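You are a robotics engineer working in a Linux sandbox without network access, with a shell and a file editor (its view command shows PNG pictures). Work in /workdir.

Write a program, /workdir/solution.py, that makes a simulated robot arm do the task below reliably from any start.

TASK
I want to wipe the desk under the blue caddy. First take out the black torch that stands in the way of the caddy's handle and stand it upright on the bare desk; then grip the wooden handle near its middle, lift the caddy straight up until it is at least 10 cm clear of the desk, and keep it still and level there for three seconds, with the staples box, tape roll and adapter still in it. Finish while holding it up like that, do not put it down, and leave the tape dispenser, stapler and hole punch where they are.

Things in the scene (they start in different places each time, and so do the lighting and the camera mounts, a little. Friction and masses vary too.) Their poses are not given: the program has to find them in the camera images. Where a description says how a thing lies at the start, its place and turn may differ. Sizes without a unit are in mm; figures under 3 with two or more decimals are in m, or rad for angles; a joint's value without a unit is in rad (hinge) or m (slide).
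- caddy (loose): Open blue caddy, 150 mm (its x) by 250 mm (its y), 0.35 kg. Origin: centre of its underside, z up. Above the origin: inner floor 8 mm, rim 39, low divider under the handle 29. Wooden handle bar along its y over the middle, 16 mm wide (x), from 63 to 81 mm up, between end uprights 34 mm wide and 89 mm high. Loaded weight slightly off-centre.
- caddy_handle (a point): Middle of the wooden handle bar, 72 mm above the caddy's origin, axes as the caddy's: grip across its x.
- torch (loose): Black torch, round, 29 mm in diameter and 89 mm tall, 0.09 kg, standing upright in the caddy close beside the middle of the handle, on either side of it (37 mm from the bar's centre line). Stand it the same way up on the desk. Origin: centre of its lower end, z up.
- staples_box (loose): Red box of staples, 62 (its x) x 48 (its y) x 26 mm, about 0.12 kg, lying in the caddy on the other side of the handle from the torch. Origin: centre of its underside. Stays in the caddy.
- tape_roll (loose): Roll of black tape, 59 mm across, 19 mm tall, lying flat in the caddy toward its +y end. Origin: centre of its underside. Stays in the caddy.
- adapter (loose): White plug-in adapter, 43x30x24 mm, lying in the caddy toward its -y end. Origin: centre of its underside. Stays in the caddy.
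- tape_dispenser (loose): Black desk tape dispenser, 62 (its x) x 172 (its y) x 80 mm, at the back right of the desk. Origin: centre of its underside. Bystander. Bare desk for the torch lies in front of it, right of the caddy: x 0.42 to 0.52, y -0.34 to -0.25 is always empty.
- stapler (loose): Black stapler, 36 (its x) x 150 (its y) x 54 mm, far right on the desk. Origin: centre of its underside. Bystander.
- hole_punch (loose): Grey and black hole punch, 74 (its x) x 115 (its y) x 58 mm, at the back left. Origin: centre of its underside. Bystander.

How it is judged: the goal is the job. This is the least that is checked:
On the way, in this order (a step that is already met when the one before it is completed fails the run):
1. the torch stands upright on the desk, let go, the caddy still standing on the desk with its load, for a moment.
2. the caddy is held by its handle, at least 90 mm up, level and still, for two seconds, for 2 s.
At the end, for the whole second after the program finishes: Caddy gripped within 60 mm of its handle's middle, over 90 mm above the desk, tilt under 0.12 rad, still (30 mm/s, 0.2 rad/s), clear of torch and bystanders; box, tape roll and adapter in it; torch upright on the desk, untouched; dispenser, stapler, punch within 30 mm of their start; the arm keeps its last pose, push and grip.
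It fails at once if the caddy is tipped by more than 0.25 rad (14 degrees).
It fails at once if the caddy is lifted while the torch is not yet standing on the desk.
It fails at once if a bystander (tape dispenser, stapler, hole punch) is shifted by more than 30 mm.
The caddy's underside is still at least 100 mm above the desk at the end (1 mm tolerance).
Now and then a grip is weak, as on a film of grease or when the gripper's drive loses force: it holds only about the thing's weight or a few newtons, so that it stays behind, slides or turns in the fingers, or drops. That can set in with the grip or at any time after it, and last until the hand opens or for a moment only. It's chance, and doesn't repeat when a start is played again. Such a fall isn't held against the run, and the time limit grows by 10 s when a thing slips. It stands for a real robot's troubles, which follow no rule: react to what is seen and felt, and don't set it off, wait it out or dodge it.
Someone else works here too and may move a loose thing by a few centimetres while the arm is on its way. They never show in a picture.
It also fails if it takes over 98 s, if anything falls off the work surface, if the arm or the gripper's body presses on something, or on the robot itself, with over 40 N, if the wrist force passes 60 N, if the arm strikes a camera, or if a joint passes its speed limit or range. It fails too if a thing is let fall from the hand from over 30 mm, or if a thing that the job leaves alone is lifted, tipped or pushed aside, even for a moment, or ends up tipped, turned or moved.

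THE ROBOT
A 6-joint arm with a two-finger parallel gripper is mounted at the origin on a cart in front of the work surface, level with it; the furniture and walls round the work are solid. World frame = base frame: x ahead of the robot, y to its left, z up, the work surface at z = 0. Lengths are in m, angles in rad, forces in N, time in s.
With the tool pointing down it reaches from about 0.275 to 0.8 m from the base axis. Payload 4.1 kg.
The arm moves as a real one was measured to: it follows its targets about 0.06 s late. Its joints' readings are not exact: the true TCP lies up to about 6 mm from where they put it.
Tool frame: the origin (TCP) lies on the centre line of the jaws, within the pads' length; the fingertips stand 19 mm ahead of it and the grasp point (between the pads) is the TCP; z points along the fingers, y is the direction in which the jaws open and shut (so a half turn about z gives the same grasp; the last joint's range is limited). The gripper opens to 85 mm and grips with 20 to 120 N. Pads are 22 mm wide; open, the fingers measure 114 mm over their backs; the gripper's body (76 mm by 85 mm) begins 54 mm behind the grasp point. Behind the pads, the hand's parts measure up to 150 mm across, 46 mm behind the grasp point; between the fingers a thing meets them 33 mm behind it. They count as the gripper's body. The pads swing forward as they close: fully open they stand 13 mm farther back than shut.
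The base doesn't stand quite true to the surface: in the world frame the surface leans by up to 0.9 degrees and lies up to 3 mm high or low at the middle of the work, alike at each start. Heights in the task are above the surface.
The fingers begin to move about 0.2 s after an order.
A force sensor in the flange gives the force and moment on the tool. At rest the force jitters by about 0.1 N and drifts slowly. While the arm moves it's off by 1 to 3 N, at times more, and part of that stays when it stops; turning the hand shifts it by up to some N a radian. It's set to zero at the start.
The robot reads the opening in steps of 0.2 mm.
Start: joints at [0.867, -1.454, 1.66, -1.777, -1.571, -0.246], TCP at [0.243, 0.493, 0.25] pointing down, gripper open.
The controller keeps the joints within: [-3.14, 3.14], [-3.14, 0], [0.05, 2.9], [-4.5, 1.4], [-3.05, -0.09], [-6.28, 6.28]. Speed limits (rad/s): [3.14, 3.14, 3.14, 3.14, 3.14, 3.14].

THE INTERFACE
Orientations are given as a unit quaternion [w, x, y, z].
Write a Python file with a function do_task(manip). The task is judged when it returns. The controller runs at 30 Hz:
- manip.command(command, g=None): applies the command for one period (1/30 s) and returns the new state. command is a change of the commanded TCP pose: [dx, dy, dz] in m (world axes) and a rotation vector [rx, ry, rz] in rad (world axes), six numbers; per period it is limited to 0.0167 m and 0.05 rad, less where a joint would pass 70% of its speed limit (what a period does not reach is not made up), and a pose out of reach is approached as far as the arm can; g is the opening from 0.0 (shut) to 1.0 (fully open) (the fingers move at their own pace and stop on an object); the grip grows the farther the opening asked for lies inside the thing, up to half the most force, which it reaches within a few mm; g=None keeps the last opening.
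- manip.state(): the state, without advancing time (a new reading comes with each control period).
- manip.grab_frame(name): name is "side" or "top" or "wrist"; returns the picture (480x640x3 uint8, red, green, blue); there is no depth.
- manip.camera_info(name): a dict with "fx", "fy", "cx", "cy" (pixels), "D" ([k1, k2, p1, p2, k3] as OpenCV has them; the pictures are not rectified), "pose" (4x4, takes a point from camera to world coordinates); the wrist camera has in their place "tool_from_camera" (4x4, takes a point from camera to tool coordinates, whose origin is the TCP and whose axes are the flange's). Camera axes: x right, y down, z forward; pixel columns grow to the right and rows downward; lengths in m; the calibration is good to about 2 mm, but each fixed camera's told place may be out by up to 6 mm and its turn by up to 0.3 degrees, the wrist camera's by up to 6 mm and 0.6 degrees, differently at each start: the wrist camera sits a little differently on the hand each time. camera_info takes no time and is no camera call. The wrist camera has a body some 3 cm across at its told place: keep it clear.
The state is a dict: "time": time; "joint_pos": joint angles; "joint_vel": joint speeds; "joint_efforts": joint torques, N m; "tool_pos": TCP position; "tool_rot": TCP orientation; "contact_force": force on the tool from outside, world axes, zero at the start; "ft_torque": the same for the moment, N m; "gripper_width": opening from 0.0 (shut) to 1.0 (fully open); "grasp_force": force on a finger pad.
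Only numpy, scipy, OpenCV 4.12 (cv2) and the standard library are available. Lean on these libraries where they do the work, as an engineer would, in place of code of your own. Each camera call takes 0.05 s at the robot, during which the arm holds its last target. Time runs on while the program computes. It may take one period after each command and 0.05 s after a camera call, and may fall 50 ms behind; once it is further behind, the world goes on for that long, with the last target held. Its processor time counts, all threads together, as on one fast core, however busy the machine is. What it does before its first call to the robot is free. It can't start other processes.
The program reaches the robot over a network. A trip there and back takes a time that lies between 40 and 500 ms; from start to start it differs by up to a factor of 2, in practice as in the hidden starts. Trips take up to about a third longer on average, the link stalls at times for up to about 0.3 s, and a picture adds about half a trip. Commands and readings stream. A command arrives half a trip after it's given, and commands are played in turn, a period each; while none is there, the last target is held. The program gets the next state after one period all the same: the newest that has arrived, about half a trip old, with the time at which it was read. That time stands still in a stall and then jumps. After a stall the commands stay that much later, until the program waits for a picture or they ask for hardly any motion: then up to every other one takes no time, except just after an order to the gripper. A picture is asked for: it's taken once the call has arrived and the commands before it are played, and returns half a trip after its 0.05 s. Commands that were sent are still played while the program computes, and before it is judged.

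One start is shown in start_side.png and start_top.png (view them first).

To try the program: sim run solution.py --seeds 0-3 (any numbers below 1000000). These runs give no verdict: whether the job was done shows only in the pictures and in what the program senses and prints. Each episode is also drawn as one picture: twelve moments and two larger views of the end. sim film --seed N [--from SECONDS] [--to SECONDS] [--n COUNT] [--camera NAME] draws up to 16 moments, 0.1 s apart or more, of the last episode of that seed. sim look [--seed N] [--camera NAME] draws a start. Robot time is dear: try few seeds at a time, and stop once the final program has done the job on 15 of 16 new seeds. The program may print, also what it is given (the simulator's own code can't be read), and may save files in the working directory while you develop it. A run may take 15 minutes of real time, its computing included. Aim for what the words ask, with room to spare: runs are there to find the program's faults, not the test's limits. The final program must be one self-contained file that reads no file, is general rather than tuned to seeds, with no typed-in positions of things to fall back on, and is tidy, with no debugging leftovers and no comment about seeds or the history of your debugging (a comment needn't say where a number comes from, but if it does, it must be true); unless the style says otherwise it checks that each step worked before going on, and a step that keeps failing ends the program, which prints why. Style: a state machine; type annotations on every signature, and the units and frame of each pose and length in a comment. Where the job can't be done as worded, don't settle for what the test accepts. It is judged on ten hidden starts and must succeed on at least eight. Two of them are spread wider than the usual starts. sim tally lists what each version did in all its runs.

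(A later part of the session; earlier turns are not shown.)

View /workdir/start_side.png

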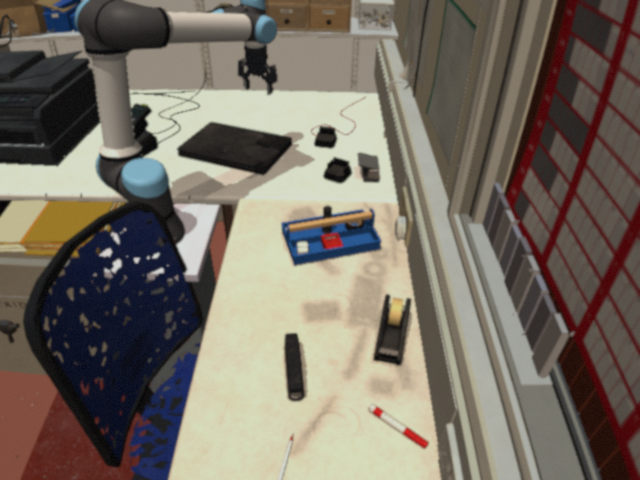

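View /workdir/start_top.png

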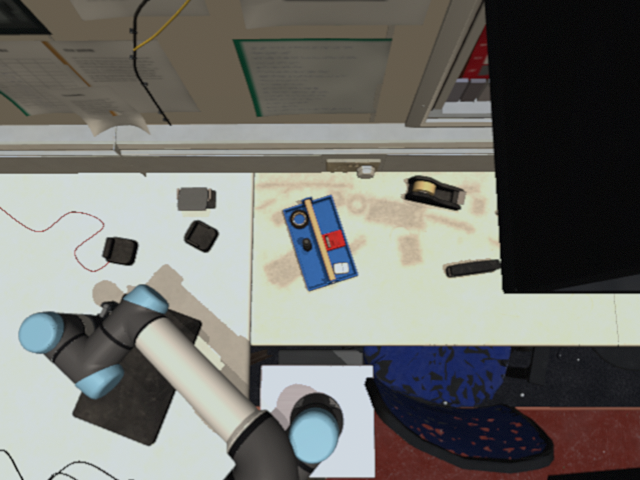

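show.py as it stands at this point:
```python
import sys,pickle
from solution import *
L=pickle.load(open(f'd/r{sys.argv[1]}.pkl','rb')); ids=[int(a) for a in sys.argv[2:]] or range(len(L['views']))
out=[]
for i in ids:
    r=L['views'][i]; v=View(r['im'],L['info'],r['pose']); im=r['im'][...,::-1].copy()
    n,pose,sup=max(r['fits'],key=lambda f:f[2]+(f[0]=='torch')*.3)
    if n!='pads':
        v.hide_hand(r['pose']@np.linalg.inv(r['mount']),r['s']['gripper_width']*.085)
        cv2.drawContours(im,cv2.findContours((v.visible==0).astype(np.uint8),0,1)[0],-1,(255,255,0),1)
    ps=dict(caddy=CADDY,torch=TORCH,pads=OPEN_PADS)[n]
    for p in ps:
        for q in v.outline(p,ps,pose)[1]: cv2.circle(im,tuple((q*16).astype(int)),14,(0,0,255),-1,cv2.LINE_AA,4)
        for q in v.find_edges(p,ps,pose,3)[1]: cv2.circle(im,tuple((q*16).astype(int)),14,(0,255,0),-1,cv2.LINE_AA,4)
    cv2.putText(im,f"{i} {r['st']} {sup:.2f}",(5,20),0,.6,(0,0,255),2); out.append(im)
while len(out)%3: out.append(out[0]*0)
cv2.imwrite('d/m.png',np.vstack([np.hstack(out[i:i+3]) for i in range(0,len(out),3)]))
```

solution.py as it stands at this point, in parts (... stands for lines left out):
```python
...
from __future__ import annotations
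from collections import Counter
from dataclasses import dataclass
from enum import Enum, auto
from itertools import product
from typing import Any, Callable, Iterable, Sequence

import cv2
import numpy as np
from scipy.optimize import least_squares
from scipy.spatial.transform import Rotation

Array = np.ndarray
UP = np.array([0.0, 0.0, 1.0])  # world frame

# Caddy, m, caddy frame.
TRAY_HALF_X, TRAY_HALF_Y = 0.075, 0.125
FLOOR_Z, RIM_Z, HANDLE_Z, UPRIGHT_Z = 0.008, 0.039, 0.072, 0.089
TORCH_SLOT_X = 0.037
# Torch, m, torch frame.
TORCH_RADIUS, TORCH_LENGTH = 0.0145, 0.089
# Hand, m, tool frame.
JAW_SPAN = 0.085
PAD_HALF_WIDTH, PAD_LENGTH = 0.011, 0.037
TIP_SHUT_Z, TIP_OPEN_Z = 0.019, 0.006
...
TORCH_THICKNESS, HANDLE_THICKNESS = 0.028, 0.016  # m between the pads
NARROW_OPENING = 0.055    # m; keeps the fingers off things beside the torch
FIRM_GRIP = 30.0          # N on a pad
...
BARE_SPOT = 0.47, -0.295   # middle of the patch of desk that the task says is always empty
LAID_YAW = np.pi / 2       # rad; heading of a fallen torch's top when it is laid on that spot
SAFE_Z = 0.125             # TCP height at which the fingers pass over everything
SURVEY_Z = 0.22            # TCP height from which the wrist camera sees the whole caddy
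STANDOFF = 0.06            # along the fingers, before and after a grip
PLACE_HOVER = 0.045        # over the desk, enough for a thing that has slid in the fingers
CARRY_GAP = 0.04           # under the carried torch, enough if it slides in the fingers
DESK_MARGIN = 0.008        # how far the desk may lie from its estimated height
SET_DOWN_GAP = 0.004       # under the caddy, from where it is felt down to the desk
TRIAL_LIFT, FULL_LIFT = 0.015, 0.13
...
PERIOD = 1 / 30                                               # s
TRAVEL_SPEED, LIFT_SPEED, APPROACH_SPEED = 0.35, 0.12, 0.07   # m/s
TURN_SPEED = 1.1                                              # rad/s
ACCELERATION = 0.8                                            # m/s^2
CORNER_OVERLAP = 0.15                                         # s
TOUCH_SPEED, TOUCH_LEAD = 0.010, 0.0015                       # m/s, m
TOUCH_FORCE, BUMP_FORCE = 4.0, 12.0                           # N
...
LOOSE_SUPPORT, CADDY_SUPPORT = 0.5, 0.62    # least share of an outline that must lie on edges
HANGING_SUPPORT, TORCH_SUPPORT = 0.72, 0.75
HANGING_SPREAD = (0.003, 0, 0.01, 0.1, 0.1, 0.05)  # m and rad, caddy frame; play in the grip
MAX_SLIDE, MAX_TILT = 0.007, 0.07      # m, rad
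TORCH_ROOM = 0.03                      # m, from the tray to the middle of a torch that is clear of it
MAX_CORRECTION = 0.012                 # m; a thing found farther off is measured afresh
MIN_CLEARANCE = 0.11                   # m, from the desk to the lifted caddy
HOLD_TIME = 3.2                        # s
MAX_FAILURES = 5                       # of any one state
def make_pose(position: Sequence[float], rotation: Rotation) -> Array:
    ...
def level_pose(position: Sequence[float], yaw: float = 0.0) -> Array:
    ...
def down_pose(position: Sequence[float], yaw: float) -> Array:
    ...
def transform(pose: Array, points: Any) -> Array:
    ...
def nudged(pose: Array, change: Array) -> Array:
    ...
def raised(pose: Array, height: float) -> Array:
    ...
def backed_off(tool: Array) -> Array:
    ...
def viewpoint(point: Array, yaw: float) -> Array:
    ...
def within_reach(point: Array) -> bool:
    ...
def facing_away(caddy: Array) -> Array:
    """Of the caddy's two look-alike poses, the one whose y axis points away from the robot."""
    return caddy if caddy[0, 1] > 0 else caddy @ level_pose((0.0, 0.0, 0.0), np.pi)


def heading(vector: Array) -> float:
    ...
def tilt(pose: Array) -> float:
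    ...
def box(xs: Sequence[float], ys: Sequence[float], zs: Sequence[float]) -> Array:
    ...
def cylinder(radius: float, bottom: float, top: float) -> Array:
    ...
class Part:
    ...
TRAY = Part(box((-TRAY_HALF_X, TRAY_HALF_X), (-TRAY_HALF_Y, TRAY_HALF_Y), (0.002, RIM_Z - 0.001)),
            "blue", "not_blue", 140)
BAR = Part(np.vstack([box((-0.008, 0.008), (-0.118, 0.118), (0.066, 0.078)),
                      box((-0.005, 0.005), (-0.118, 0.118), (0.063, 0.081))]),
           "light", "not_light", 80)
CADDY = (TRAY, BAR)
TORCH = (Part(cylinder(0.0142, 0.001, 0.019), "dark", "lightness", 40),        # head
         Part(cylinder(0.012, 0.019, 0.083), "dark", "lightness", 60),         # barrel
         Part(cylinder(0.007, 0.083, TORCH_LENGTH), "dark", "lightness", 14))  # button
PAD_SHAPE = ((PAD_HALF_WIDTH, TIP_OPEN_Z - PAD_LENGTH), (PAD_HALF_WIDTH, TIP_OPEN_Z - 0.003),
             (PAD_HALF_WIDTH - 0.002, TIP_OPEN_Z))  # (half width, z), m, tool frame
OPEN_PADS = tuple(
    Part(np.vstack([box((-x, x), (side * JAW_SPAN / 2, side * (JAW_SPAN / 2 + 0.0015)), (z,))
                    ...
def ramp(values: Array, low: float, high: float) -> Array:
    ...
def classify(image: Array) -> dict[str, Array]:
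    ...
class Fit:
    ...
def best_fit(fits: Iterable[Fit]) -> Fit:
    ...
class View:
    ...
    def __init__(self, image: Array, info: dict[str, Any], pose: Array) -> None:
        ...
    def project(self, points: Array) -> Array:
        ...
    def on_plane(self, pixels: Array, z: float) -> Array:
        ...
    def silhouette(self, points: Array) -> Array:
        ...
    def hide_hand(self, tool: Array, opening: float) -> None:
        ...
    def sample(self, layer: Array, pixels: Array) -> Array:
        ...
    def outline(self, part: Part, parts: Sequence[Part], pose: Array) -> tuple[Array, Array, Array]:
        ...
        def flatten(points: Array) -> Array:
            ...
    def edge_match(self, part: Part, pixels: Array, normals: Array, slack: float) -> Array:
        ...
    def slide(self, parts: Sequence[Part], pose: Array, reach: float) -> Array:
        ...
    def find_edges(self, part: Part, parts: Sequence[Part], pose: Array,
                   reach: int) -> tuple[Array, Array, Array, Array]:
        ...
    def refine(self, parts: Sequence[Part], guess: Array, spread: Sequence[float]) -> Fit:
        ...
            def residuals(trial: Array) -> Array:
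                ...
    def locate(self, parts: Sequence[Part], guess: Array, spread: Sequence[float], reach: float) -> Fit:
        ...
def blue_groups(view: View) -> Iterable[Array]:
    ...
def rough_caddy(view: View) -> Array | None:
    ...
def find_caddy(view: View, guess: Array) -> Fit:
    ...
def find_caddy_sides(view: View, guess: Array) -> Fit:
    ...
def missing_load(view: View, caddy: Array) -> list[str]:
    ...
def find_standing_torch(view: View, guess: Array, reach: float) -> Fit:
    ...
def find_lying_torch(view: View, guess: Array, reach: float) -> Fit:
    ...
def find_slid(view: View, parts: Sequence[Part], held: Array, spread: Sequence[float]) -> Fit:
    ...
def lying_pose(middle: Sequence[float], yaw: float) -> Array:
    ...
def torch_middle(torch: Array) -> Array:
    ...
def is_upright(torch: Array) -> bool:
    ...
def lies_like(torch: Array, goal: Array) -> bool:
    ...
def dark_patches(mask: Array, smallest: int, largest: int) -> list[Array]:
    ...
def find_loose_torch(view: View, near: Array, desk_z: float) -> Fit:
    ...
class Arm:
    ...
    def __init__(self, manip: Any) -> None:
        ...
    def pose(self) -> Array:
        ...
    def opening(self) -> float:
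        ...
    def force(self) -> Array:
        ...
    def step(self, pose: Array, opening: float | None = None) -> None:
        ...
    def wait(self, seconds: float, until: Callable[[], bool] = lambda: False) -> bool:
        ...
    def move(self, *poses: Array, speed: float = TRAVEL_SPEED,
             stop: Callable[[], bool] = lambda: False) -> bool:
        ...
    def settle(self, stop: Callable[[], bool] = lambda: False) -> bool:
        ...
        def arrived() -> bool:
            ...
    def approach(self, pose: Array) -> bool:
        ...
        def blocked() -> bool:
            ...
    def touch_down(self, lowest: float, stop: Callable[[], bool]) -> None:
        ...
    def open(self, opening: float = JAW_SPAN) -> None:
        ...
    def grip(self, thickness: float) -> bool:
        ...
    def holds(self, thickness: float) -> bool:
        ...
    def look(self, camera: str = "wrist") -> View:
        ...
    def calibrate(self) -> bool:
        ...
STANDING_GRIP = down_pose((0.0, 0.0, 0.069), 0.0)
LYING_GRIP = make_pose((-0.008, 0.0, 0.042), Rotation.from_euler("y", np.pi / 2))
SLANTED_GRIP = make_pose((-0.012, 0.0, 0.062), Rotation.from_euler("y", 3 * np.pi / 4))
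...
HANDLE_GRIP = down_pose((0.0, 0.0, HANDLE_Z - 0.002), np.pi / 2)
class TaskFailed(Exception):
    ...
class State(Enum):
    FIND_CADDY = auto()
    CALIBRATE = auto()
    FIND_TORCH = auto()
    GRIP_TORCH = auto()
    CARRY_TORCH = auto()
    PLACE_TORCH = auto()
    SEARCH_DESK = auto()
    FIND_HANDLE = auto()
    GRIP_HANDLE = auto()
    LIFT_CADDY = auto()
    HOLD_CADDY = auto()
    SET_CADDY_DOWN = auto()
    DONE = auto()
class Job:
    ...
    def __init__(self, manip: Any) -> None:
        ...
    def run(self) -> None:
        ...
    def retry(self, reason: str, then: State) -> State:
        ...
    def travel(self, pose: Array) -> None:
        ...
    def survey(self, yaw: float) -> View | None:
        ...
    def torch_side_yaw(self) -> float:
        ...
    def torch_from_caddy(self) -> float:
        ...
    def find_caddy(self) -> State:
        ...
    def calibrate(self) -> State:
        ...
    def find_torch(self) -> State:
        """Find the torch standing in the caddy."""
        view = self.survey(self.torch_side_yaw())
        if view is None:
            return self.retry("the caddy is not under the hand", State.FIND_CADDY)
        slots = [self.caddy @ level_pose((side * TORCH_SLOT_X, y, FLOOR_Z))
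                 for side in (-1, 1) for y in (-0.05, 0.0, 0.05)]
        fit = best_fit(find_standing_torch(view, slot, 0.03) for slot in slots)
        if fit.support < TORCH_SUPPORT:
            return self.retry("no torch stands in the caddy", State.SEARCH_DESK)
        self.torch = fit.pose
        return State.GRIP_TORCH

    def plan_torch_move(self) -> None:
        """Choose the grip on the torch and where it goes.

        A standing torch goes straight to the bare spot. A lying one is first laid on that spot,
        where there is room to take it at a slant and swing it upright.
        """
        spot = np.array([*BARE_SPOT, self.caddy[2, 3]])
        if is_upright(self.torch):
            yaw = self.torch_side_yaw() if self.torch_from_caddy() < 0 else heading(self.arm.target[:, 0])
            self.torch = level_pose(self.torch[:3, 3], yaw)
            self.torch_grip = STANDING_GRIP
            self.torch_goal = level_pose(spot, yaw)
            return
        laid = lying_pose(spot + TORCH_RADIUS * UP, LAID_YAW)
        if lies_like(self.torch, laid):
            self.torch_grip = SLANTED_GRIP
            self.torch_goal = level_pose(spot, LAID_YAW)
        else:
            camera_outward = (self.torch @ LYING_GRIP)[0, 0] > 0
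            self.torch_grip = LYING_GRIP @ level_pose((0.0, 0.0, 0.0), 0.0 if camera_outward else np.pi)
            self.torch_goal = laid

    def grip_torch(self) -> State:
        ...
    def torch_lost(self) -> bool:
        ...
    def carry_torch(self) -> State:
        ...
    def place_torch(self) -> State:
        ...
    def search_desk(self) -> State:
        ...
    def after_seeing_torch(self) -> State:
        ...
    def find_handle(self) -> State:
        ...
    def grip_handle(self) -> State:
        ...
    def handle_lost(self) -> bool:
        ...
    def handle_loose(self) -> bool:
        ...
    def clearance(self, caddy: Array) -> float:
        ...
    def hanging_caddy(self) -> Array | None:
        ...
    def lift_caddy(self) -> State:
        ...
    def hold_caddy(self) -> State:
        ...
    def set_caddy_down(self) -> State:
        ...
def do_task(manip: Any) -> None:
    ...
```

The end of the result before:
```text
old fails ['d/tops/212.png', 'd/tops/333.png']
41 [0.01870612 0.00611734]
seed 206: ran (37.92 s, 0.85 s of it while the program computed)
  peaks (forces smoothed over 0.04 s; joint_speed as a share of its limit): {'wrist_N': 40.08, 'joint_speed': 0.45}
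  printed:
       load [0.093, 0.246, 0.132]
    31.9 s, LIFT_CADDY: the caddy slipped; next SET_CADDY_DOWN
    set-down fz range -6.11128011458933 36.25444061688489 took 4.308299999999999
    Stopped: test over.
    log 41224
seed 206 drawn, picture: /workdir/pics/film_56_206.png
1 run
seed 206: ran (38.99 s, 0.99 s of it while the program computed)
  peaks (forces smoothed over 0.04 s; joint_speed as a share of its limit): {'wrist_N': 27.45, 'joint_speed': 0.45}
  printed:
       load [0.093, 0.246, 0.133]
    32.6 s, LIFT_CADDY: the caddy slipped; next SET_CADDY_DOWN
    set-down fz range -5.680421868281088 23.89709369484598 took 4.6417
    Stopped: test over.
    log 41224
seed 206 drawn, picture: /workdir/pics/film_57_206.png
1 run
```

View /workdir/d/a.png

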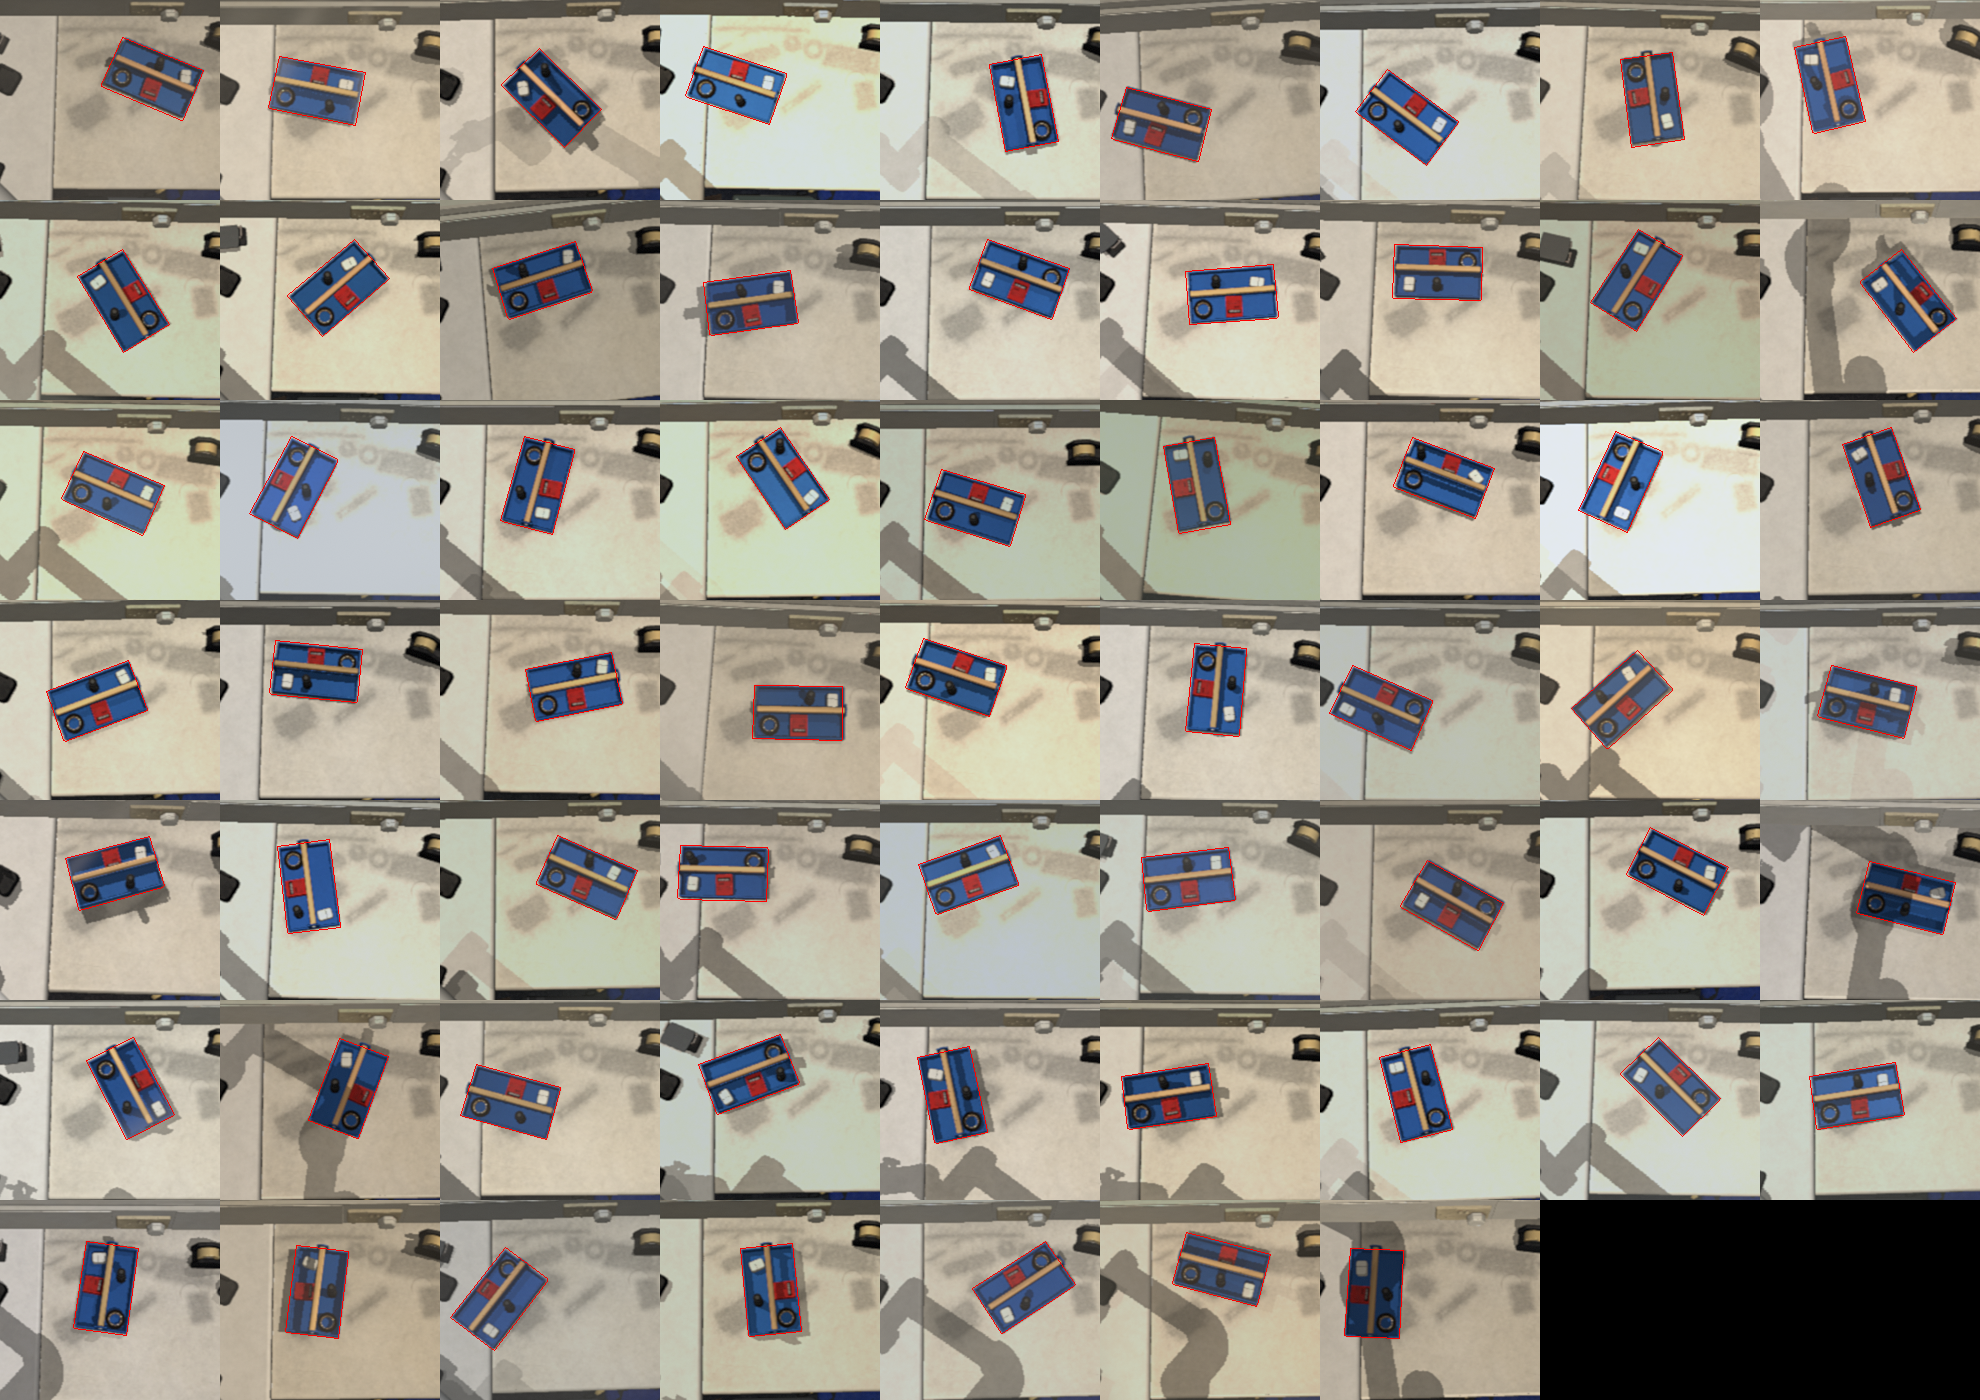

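```bash
cd /workdir; python3 - <<'E'
s=open('solution.py').read()
def rep(a,b):
    global s
    assert s.count(a)==1,a
    s=s.replace(a,b)
rep('(-0.05, 0.0, 0.05)','(-0.065, 0.0, 0.065)'); rep('find_standing_torch(view, slot, 0.03)','find_standing_torch(view, slot, 0.036)')
rep('''            return self.retry("no torch stands in the caddy", State.SEARCH_DESK)
''','''            # The handle may hide it: look from the other side before searching the desk.
            self.torch = self.caddy @ level_pose((0.0, 0.0, 0.0), np.pi) @ np.linalg.inv(self.caddy) @ self.torch
            both_sides_seen = self.failures[State.FIND_TORCH] % 2 == 1
            return self.retry("no torch stands in the caddy",
                              State.SEARCH_DESK if both_sides_seen else State.FIND_TORCH)
''')
rep('''            self.torch = self.caddy @ level_pose((0.0, 0.0, 0.0), np.pi) @ np.linalg.inv(self.caddy) @ self.torch
''','''            self.torch = self.caddy @ HALF_TURN @ np.linalg.inv(self.caddy) @ self.torch
''')
rep('caddy @ level_pose((0.0, 0.0, 0.0), np.pi)','caddy @ HALF_TURN')
rep('LYING_GRIP @ level_pose((0.0, 0.0, 0.0), 0.0 if camera_outward else np.pi)','LYING_GRIP if camera_outward else LYING_GRIP @ HALF_TURN')
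rep('''  # world frame

''','''  # world frame
HALF_TURN = np.diag([-1.0, -1.0, 1.0, 1.0])  # about a pose's own z

''')
open('solution.py','w').write(s)
E
cat solution.py hooks.py > dev.py; for s in 320 323 338; do sim run dev.py --seeds $s | grep -v -e "sup 0\.[0-4]" -e HOLD -e "caddy \[.*tilt 0.0[0-9][1-9]"; done
```

```text
seed 320: stopped at 9.47 s: the arm or the gripper's body pressed on something with over 40 N (gripper body on trunking_c0) (9.47 s, 0.38 s of it while the program computed)
  peaks (forces smoothed over 0.04 s; joint_speed as a share of its limit): {'wrist_N': 41.47, 'joint_speed': 0.44}
  printed:
    0.5 FIND_CADDY tcp [243.1 493.4 250.3] F [ 0.1 -0.  -0.1] w 85.0 gf 0
    0.5 CALIBRATE tcp [243.1 493.4 250.3] F [ 0.1 -0.  -0.1] w 85.0 gf 0
       v0 pads [ 4.8 -3.4 -2.9] yaw 0.0 tilt 0.000 sup 0.75
    3.4 FIND_TORCH tcp [535.6 -24.4 220.1] F [ 2.4 -0.5  0. ] w 85.0 gf 0
       v1 caddy [541.9 -28.4  -3.2] yaw -55.7 tilt 0.000 sup 0.86
       v1 caddy [541.9 -28.4  -3.2] yaw -55.7 tilt 0.000 sup 0.86
       v1 torch [580.1  38.4   4.8] yaw -55.7 tilt 0.000 sup 0.51
       v1 torch [631.8 -18.3   4.8] yaw -55.7 tilt 0.000 sup 1.00
    4.6 GRIP_TORCH tcp [537.6 -27.7 220. ] F [ 1.9  0.1 -0.1] w 85.0 gf 0
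seed 320 drawn, picture: /workdir/pics/film_58_320.png
1 run
seed 323: ran (50.43 s, 1.65 s of it while the program computed)
  peaks (forces smoothed over 0.04 s; joint_speed as a share of its limit): {'wrist_N': 14.81, 'joint_speed': 0.54}
  printed:
    0.5 FIND_CADDY tcp [243.1 493.4 250.3] F [-0.  -0.1 -0.1] w 85.0 gf 0
    0.5 CALIBRATE tcp [243.1 493.4 250.3] F [-0.  -0.1 -0.1] w 85.0 gf 0
       v0 pads [3.4 1.6 1.5] yaw 0.6 tilt 0.000 sup 0.65
    3.5 FIND_TORCH tcp [545.6 -46.9 220.1] F [-1.2 -1.3  0.2] w 85.0 gf 0
       v1 caddy [545.4 -40.5  -2.1] yaw -19.8 tilt 0.000 sup 0.83
       v1 caddy [545.4 -40.5  -2.1] yaw -19.8 tilt 0.000 sup 0.83
       v1 torch [614.4  30.3   5.9] yaw -19.8 tilt 0.000 sup 1.00
    4.8 GRIP_TORCH tcp [547.2 -49.7 220. ] F [-1.5 -0.2 -0.1] w 85.0 gf 0
       v2 torch [616.8  28.8   5.9] yaw -19.8 tilt 0.000 sup 0.97
       v3 torch [616.8  28.8   5.9] yaw -19.8 tilt 0.000 sup 0.91
    13.8 CARRY_TORCH tcp [616.8  28.8  75.1] F [ 0.6 -1.2  2. ] w 27.6 gf 59
    16.8 PLACE_TORCH tcp [ 469.9 -295.   141.8] F [-0.3 -1.  -1.3] w 27.6 gf 59
       v4 torch [ 469.2 -294.7   40.7] yaw -19.8 tilt 0.000 sup 1.00
       v4 torch [ 469.2 -294.6   40.7] yaw -19.8 tilt 0.000 sup 1.00
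       v5 torch [ 469.5 -294.9   -2.1] yaw 0.0 tilt 0.000 sup 1.00
    23.9 FIND_HANDLE tcp [ 470.  -295.   128.5] F [ 0.6 -1.2 -0.2] w 85.0 gf 0
       v6 caddy [546.3 -40.6  -2.5] yaw -19.7 tilt 0.000 sup 0.93
       v6 caddy [546.3 -40.6  -2.5] yaw -19.7 tilt 0.000 sup 0.93
       load [0.092, 0.172, 0.105]
    27.0 GRIP_HANDLE tcp [545.4 -40.5 220. ] F [-0.2  0.1 -0.2] w 85.0 gf 0
       v7 caddy [546.2 -41.3  -2.4] yaw -19.7 tilt 0.000 sup 0.84
       v8 caddy [546.3 -41.4  -2.4] yaw -19.7 tilt 0.000 sup 0.93
    33.4 s, GRIP_HANDLE: the handle is not held firmly; next FIND_HANDLE
    33.4 FIND_HANDLE tcp [546.3 -41.4  67.6] F [-0.3  0.1  0.2] w 84.5 gf 0
       v9 caddy [546.1 -40.6  -2.4] yaw -19.7 tilt 0.000 sup 0.92
       v9 caddy [546.1 -40.6  -2.4] yaw -19.7 tilt 0.000 sup 0.92
       load [0.091, 0.178, 0.108]
    35.5 GRIP_HANDLE tcp [546.3 -41.3 220. ] F [-0.1  0.3 -0.7] w 85.0 gf 0
       v10 caddy [546.1 -41.2  -2.3] yaw -19.7 tilt 0.000 sup 0.88
       v11 caddy [546.1 -41.3  -2.4] yaw -19.6 tilt 0.000 sup 0.93
    41.5 LIFT_CADDY tcp [546.2 -41.3  67.7] F [0.8 0.2 1.7] w 15.1 gf 58
    Done: the torch stands on the desk and the caddy is held up, level and still.
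    log 27082
seed 323 drawn, picture: /workdir/pics/film_59_323.png
1 run
seed 338: ran (38.78 s, 1.27 s of it while the program computed)
  peaks (forces smoothed over 0.04 s; joint_speed as a share of its limit): {'wrist_N': 15.27, 'joint_speed': 0.22}
  printed:
    0.5 FIND_CADDY tcp [243.1 493.4 250.3] F [ 0.  -0.1  0.1] w 85.0 gf 0
    0.5 CALIBRATE tcp [243.1 493.4 250.3] F [ 0.  -0.1  0.1] w 85.0 gf 0
       v0 pads [-0.4 -1.  -0.4] yaw 0.1 tilt 0.000 sup 0.74
    2.9 FIND_TORCH tcp [559.1 123.7 220.5] F [ 1.4  2.8 -0.2] w 85.0 gf 0
       v1 caddy [565.6 130.5  -2.7] yaw 0.5 tilt 0.000 sup 0.88
       v1 caddy [565.6 130.5  -2.7] yaw -179.5 tilt 0.000 sup 0.88
       v1 torch [601.9  59.6   5.3] yaw 0.5 tilt 0.000 sup 0.50
       v1 torch [599.9 223.3   5.3] yaw 0.5 tilt 0.000 sup 1.00
    4.2 GRIP_TORCH tcp [565.  116.8 220. ] F [ 1.1  3.6 -0.5] w 85.0 gf 0
       v2 torch [601.8 222.7   5.3] yaw 0.5 tilt 0.000 sup 1.00
       v3 torch [602.3 222.3   5.3] yaw 0.5 tilt 0.000 sup 1.00
    9.8 CARRY_TORCH tcp [602.5 222.3  74.5] F [1.4 2.5 1.5] w 27.6 gf 59
    13.5 PLACE_TORCH tcp [ 470.1 -295.1  165.6] F [ 0.9  4.1 -0.7] w 27.6 gf 59
       v4 torch [ 468.5 -294.6   39.6] yaw 0.5 tilt 0.000 sup 1.00
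       v4 torch [ 468.5 -294.6   39.6] yaw 0.5 tilt 0.000 sup 1.00
       v4 torch [ 468.7 -294.5   40. ] yaw 0.5 tilt 0.000 sup 0.77
       v5 torch [ 469.1 -294.5   -2.7] yaw 0.0 tilt 0.000 sup 1.00
    20.8 FIND_HANDLE tcp [ 470.  -295.   127.7] F [ 1.   2.9 -0.4] w 85.0 gf 0
       v6 caddy [565.1 128.7  -3. ] yaw 0.5 tilt 0.000 sup 0.92
       v6 caddy [565.1 128.7  -3. ] yaw -179.5 tilt 0.000 sup 0.92
       load [0.086, 0.149, 0.085]
    23.8 GRIP_HANDLE tcp [565.6 130.5 220. ] F [ 0.3 -1.7 -0.1] w 85.0 gf 0
       v7 caddy [566.2 128.5  -2.2] yaw 0.5 tilt 0.000 sup 0.87
       v8 caddy [566.9 128.5  -3.5] yaw 0.8 tilt 0.000 sup 0.90
    29.7 LIFT_CADDY tcp [567.2 128.5  66.6] F [ 2.7 -1.   0.9] w 15.1 gf 59
    Done: the torch stands on the desk and the caddy is held up, level and still.
    log 54519
seed 338 drawn, picture: /workdir/pics/film_60_338.png
1 run
```

```bash
cd /workdir; p=$(sim film --seed 320 --from 4.5 --to 9.4 --n 6 --camera wrist| cut -d' ' -f2); cp $p d/b.png; python3 - <<'E'
import pickle,numpy as np,cv2
from solution import *
np.set_printoptions(precision=1,suppress=True,linewidth=200,threshold=99999)
T=np.array(pickle.load(open('d/r27082.pkl','rb'))['trace'])
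m=(T[:,0]>5)&(T[:,0]<13.9); print((T[m][:,[0,1,2,3,4,5,6,7,8,9,10,11]]*[10,1e3,1e3,1e3,1e3,1e3,1e3,1,1,1,1e3,1])[::8])
E
python3 show.py 27082 1 2 3; p=$(sim look --seed 320 --camera side| cut -d' ' -f2); python3 -c "
import cv2;cv2.imwrite('d/c.png',cv2.resize(cv2.imread('$p')[20:400,260:560],None,fx=3,fy=3,interpolation=cv2.INTER_CUBIC))"
```

View /workdir/pics/film_58_320.png

View /workdir/d/b.png

View /workdir/d/c.png

```text
[[ 52.1 547.2 -49.7 220.  547.2 -49.7 220.   -1.5  -0.1   0.   85.    0. ]
 [ 54.8 548.4 -48.3 218.5 547.2 -49.7 220.   -1.5  -0.1   0.   85.    0. ]
 [ 57.3 551.8 -44.3 214.3 547.9 -48.9 219.1  -1.9  -0.3   0.4  85.    0. ]
 [ 59.8 556.8 -38.3 207.9 550.5 -45.8 215.8  -1.9  -0.1  -0.1  85.    0. ]
 [ 62.7 562.9 -31.  200.2 555.5 -39.8 209.5  -1.   -0.3   0.5  85.    0. ]
 [ 65.4 569.1 -23.6 192.3 561.6 -32.6 201.8  -2.5   0.1  -0.3  85.    0. ]
 [ 68.  574.6 -17.1 185.3 567.6 -25.4 194.2  -0.8   0.4  -0.4  85.    0. ]
 [ 70.6 578.7 -12.3 180.2 573.2 -18.7 187.   -1.1  -0.   -0.3  85.    0. ]
 [ 73.4 580.7  -9.8 177.6 577.9 -13.1 181.    0.7  -0.1  -0.2  85.    0. ]
 [ 76.  582.5  -7.7 175.3 580.4 -10.2 178.    0.2   0.3   0.5  85.    0. ]
 [ 78.6 586.2  -3.3 170.6 581.8  -8.5 176.2  -0.5   0.3  -0.1  85.    0. ]
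 [ 81.4 591.6   3.1 163.9 585.3  -4.4 171.8   0.3  -0.2  -0.1  85.    0. ]
 [ 84.  597.7  10.4 156.1 590.1   1.4 165.6   0.7   0.4   0.4  85.    0. ]
 [ 86.6 603.9  17.7 148.3 596.    8.4 158.2   0.1  -0.6   0.9  85.    0. ]
 [ 89.1 609.2  24.  141.6 601.8  15.3 150.8   0.2  -0.7  -0.5  85.    0. ]
 [ 91.8 612.8  28.4 136.9 607.7  22.3 143.4   1.2  -1.5  -1.2  85.    0. ]
 [ 94.8 614.4  30.2 134.9 612.2  27.7 137.7   1.1  -2.   -0.7  85.    0. ]
 [ 97.4 614.4  30.3 134.9 614.2  30.1 135.1   0.2  -1.4  -0.   85.    0. ]
 [104.2 614.6  30.1 129.3 614.4  30.3 134.9   0.2  -1.5   0.1  85.    0. ]
 [106.8 615.2  29.8 114.6 614.6  30.2 131.1   0.8  -1.4  -0.2  85.    0. ]
 [109.5 615.9  29.3  96.2 615.1  29.8 117.6   0.6  -0.7   0.4  85.    0. ]
 [112.2 616.5  28.9  81.1 615.8  29.4  98.9   0.7  -0.4  -0.1  85.    0. ]
 [114.8 616.8  28.8  74.9 616.4  29.   84.1   0.6  -1.5   0.4  85.    0. ]
 [117.6 616.8  28.8  74.9 616.7  28.8  75.2   0.7  -1.6  -0.4  85.    0. ]
 [119.7 616.8  28.8  74.9 616.8  28.8  74.9   0.4  -1.6   0.   85.    0. ]
 [127.5 616.8  28.8  74.9 616.7  28.8  74.9   0.5  -1.4  -0.   85.    0. ]
 [130.1 616.8  28.8  74.9 616.7  28.8  74.9   0.6  -1.4  -0.   85.    0. ]
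 [132.8 616.8  28.8  74.9 616.7  28.8  74.9   0.5  -1.2  -0.   68.3   0. ]
 [135.6 616.8  28.8  74.9 616.9  28.7  75.    0.6  -1.6   1.2  27.6  59. ]
 [138.2 616.8  28.8  74.9 616.9  28.8  75.1   0.5  -1.3   1.8  27.6  58.9]]
```

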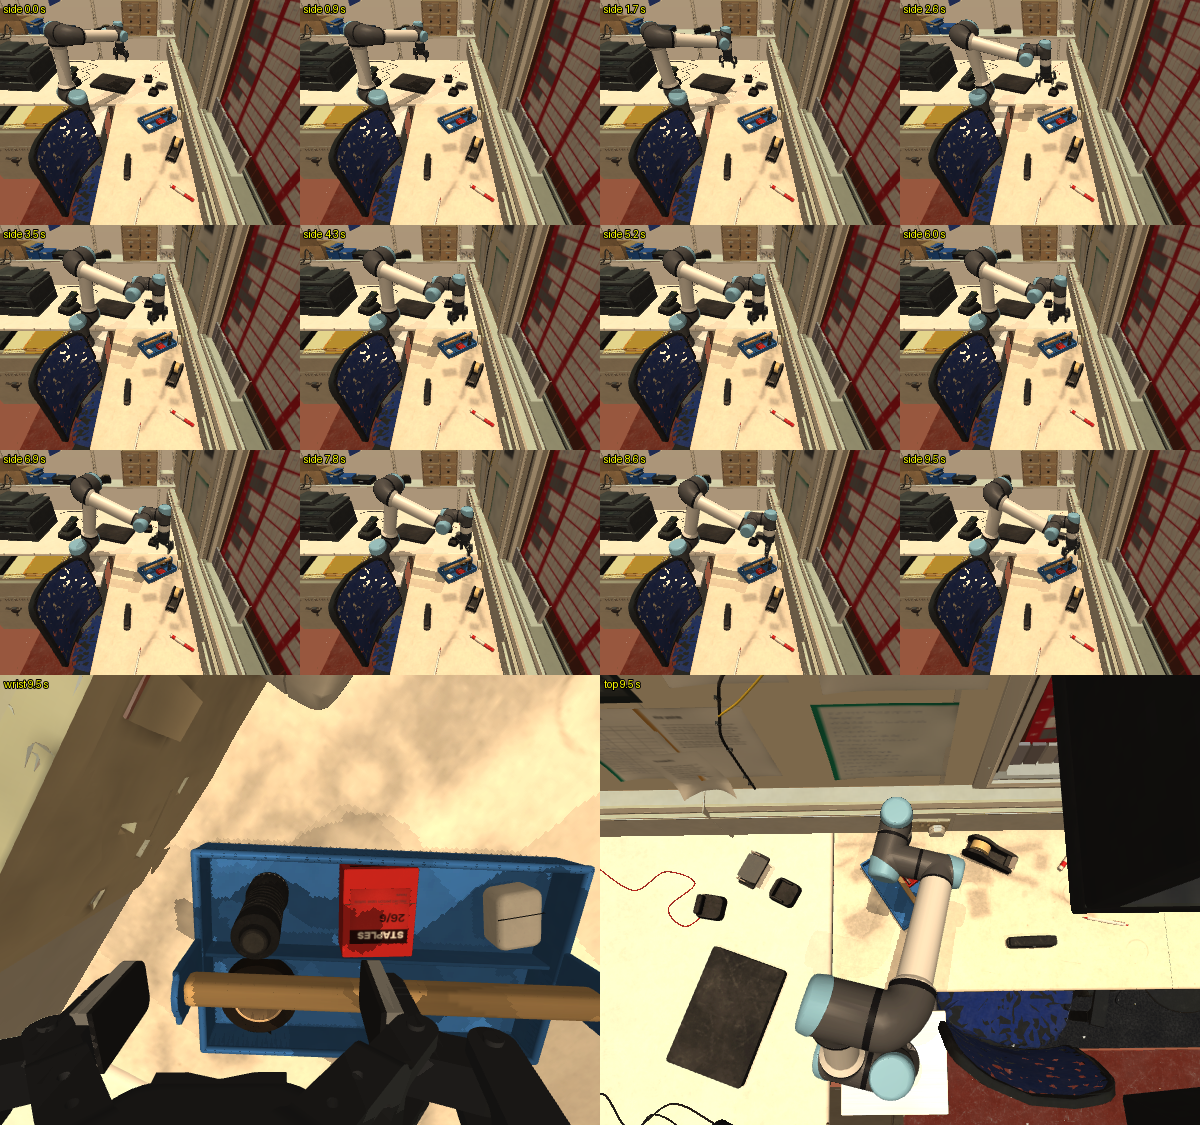

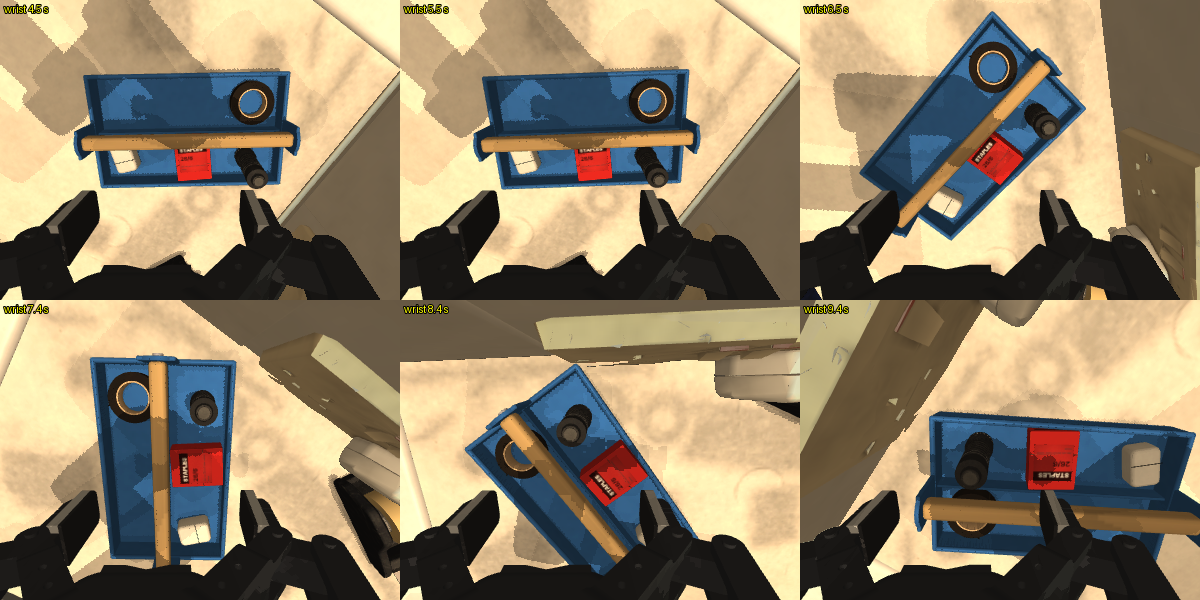

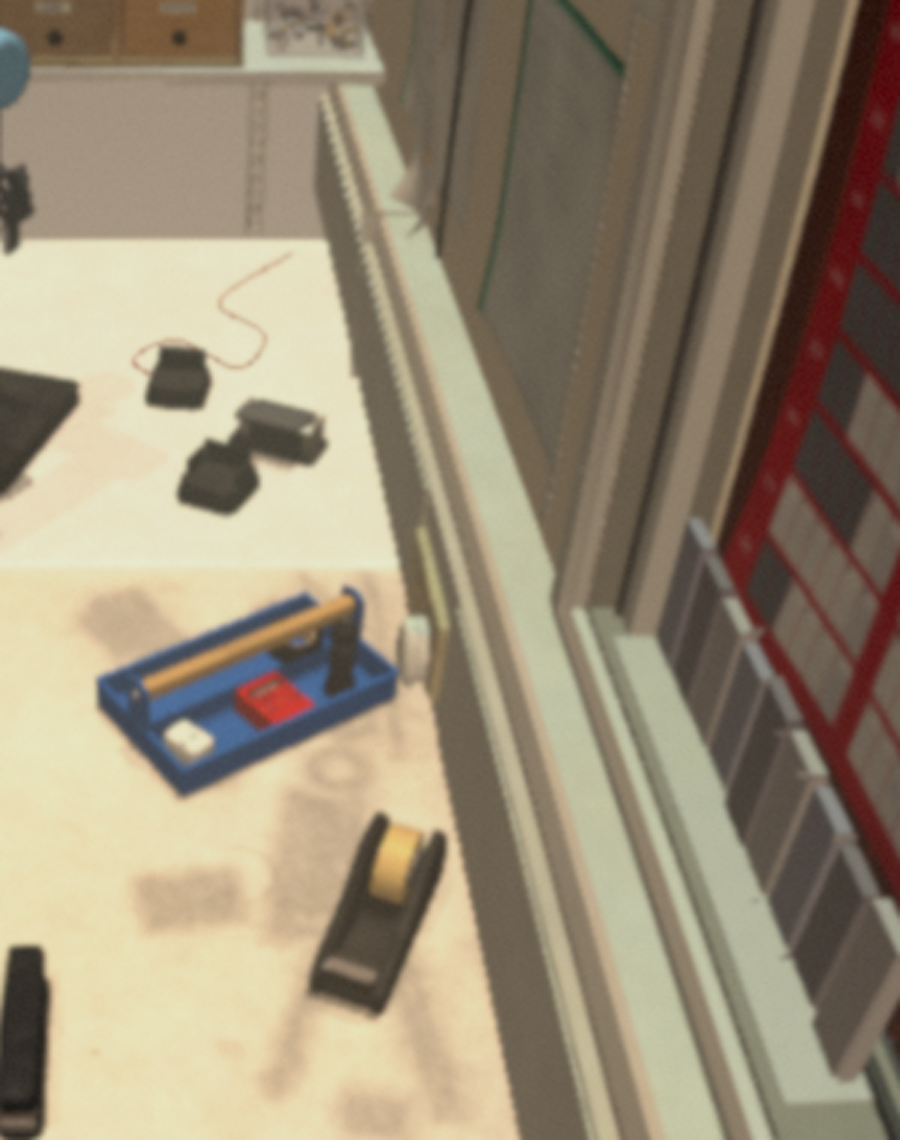

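```bash
cd /workdir; cat > t9.py <<'E'
from solution import *
import pickle
info,sh=pickle.load(open('d/p5405.pkl','rb'));D={s[1]:s for s in sh}
out=[]
for n,(x0,y0,w,h) in (('top',(280,110,160,110)),('side',(350,150,160,160))):
    v=View(D[n][2],info[n],info[n]['pose']); S=6
    im=cv2.resize(D[n][2][y0:y0+h,x0:x0+w,::-1],None,fx=S,fy=S,interpolation=cv2.INTER_CUBIC)
    for x in range(0,w,10): cv2.putText(im,str(x0+x),(x*S,12),0,.4,(0,0,255)); cv2.line(im,(x*S+3,14),(x*S+3,22),(0,0,255))
    for y in range(0,h,10): cv2.putText(im,str(y0+y),(0,y*S+7),0,.4,(0,0,255)); cv2.line(im,(26,y*S+3),(34,y*S+3),(0,0,255))
    out.append(cv2.copyMakeBorder(im,0,960-im.shape[0],0,0,0))
cv2.imwrite('d/a.png',np.hstack(out))
E
python3 t9.py
```

View /workdir/d/a.png

View /workdir/d/m.png

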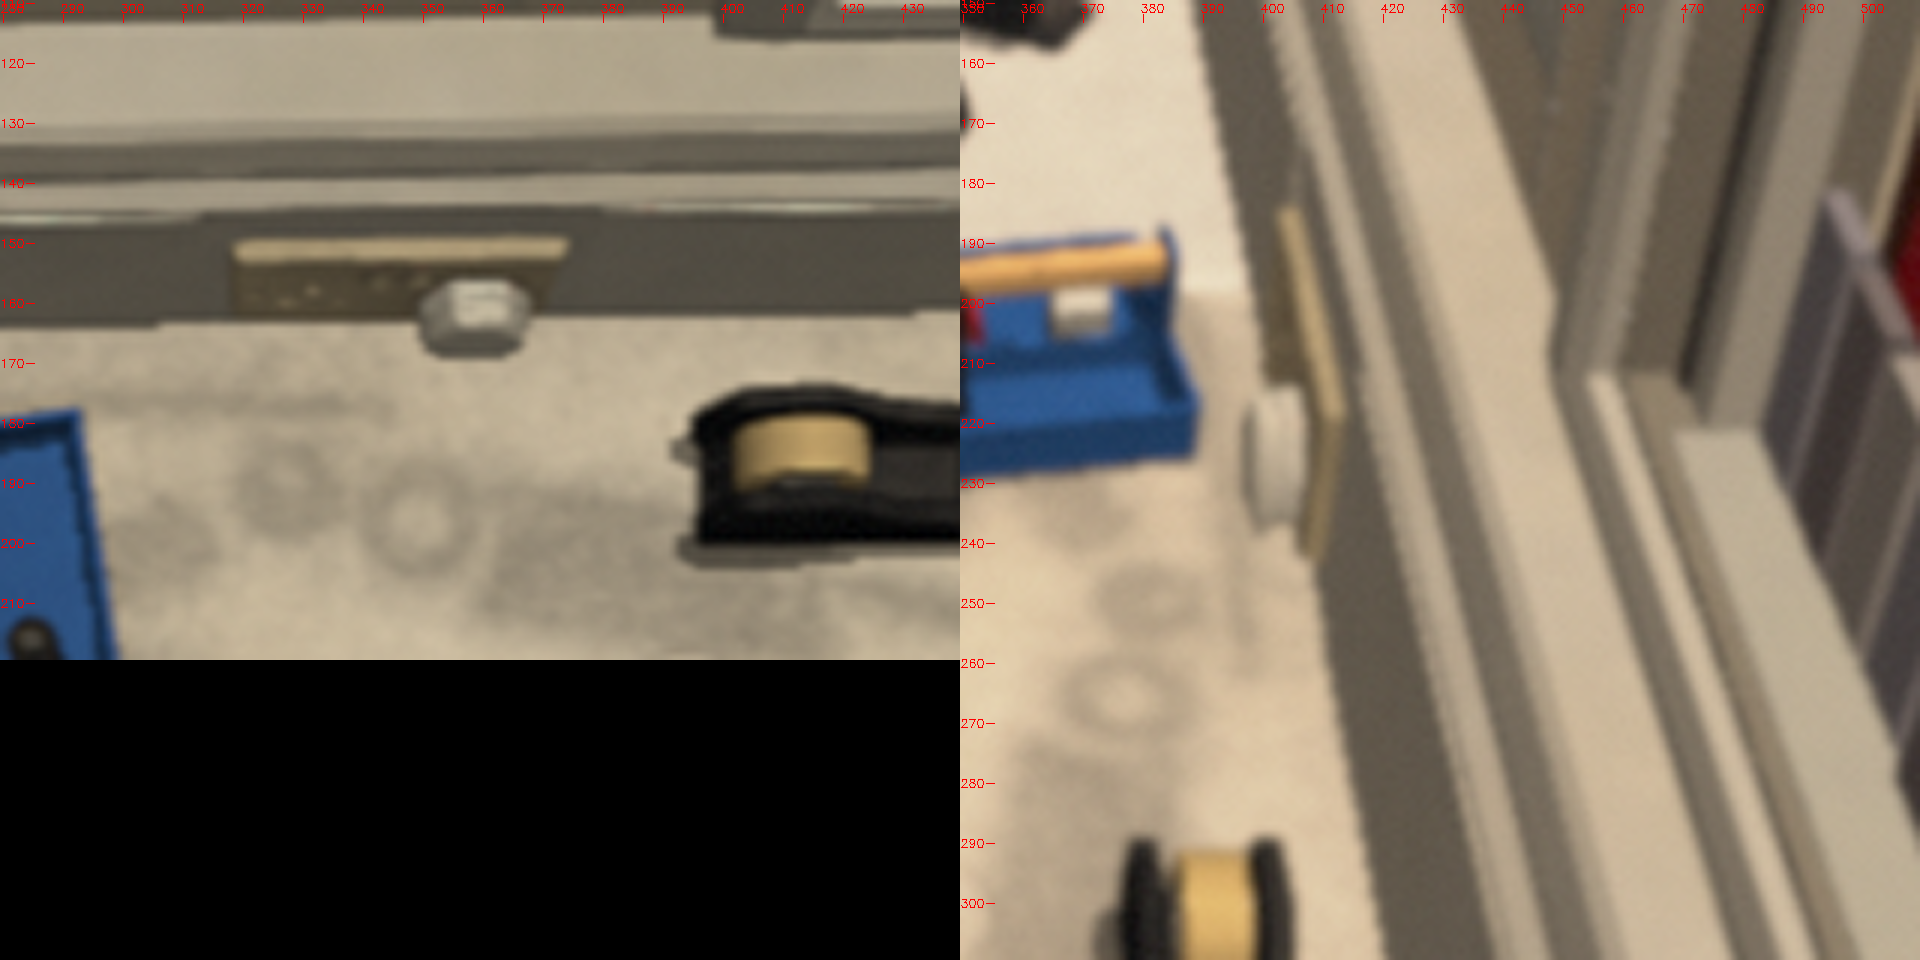

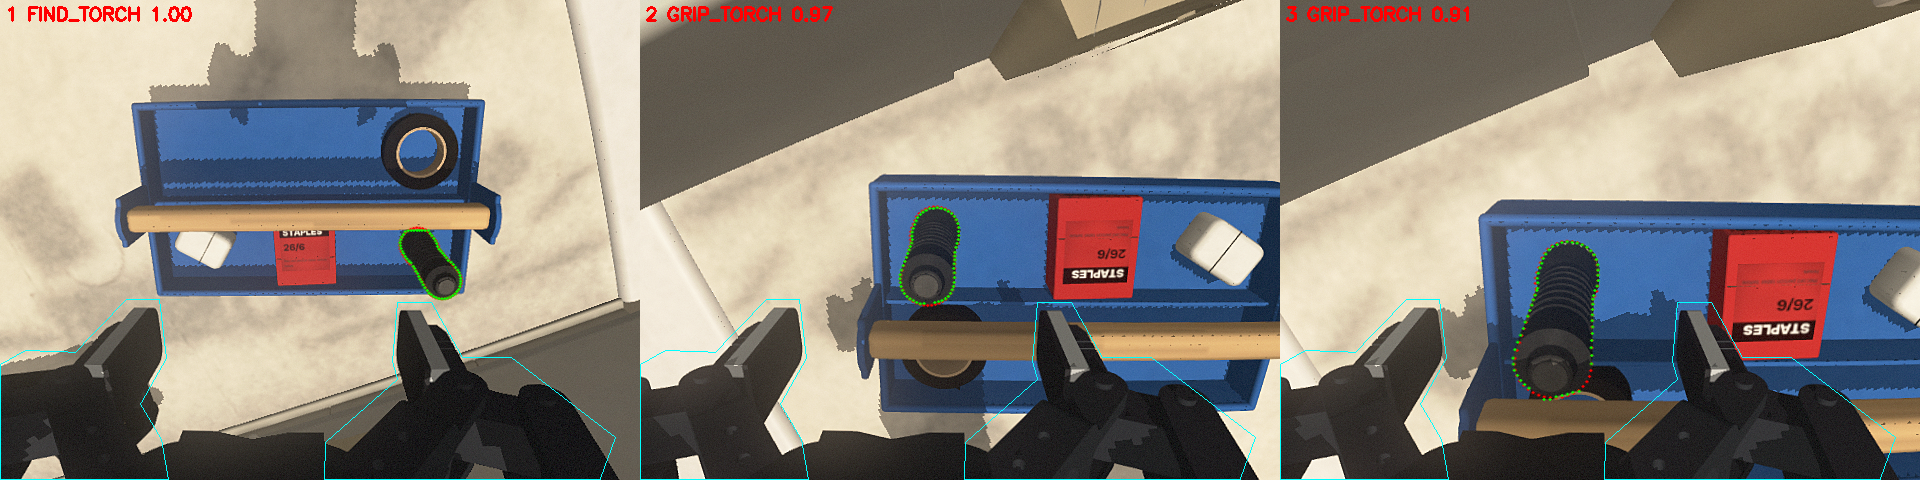

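```bash
cd /workdir; cat >> t9.py <<'E'
V={n:View(D[n][2],info[n],info[n]['pose']) for n in('top','side')}
def tri(a,b):
    A=np.zeros((3,3));B=np.zeros(3)
    for v,p in((V['top'],a),(V['side'],b)):
        o=v.pose[:3,3]; d=v.on_plane([p],0)[0]-o; d/=np.linalg.norm(d); M=np.eye(3)-np.outer(d,d); A+=M;B+=M@o
    return np.linalg.solve(A,B).round(3)
print('base',V['top'].on_plane([(290,163.3),(420,161.5)],0).round(3),V['side'].on_plane([(396,198),(418,300)],0).round(3))
print('plate top far',tri((318.5,152.5),(403,184)),'near',tri((373,152),(409.5,218.5)))
print('plug top front',tri((359,164),(399.5,218)))
for z in(.15,.18,.2,.22,.25): print(z,'lip',V['top'].on_plane([(350,144)],z)[0,0].round(3),V['side'].on_plane([(415,214)],z)[0].round(3),'ledge',V['top'].on_plane([(350,132)],z)[0,0].round(3),V['side'].on_plane([(430,214)],z)[0,0].round(3))
E
python3 t9.py
```

```text
base [[ 0.721  0.062  0.   ]
 [ 0.72  -0.325  0.   ]] [[ 0.713  0.18   0.   ]
 [ 0.716 -0.253  0.   ]]
plate top far [ 0.688 -0.022  0.195] near [ 0.686 -0.163  0.193]
plug top front [ 0.666 -0.128  0.166]
0.15 lip 0.723 [ 0.717 -0.092  0.15 ] ledge 0.756 0.756
0.18 lip 0.712 [ 0.708 -0.129  0.18 ] ledge 0.745 0.745
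0.2 lip 0.704 [ 0.702 -0.154  0.2  ] ledge 0.737 0.738
0.22 lip 0.697 [ 0.696 -0.18   0.22 ] ledge 0.729 0.731
0.25 lip 0.686 [ 0.687 -0.217  0.25 ] ledge 0.717 0.721
```

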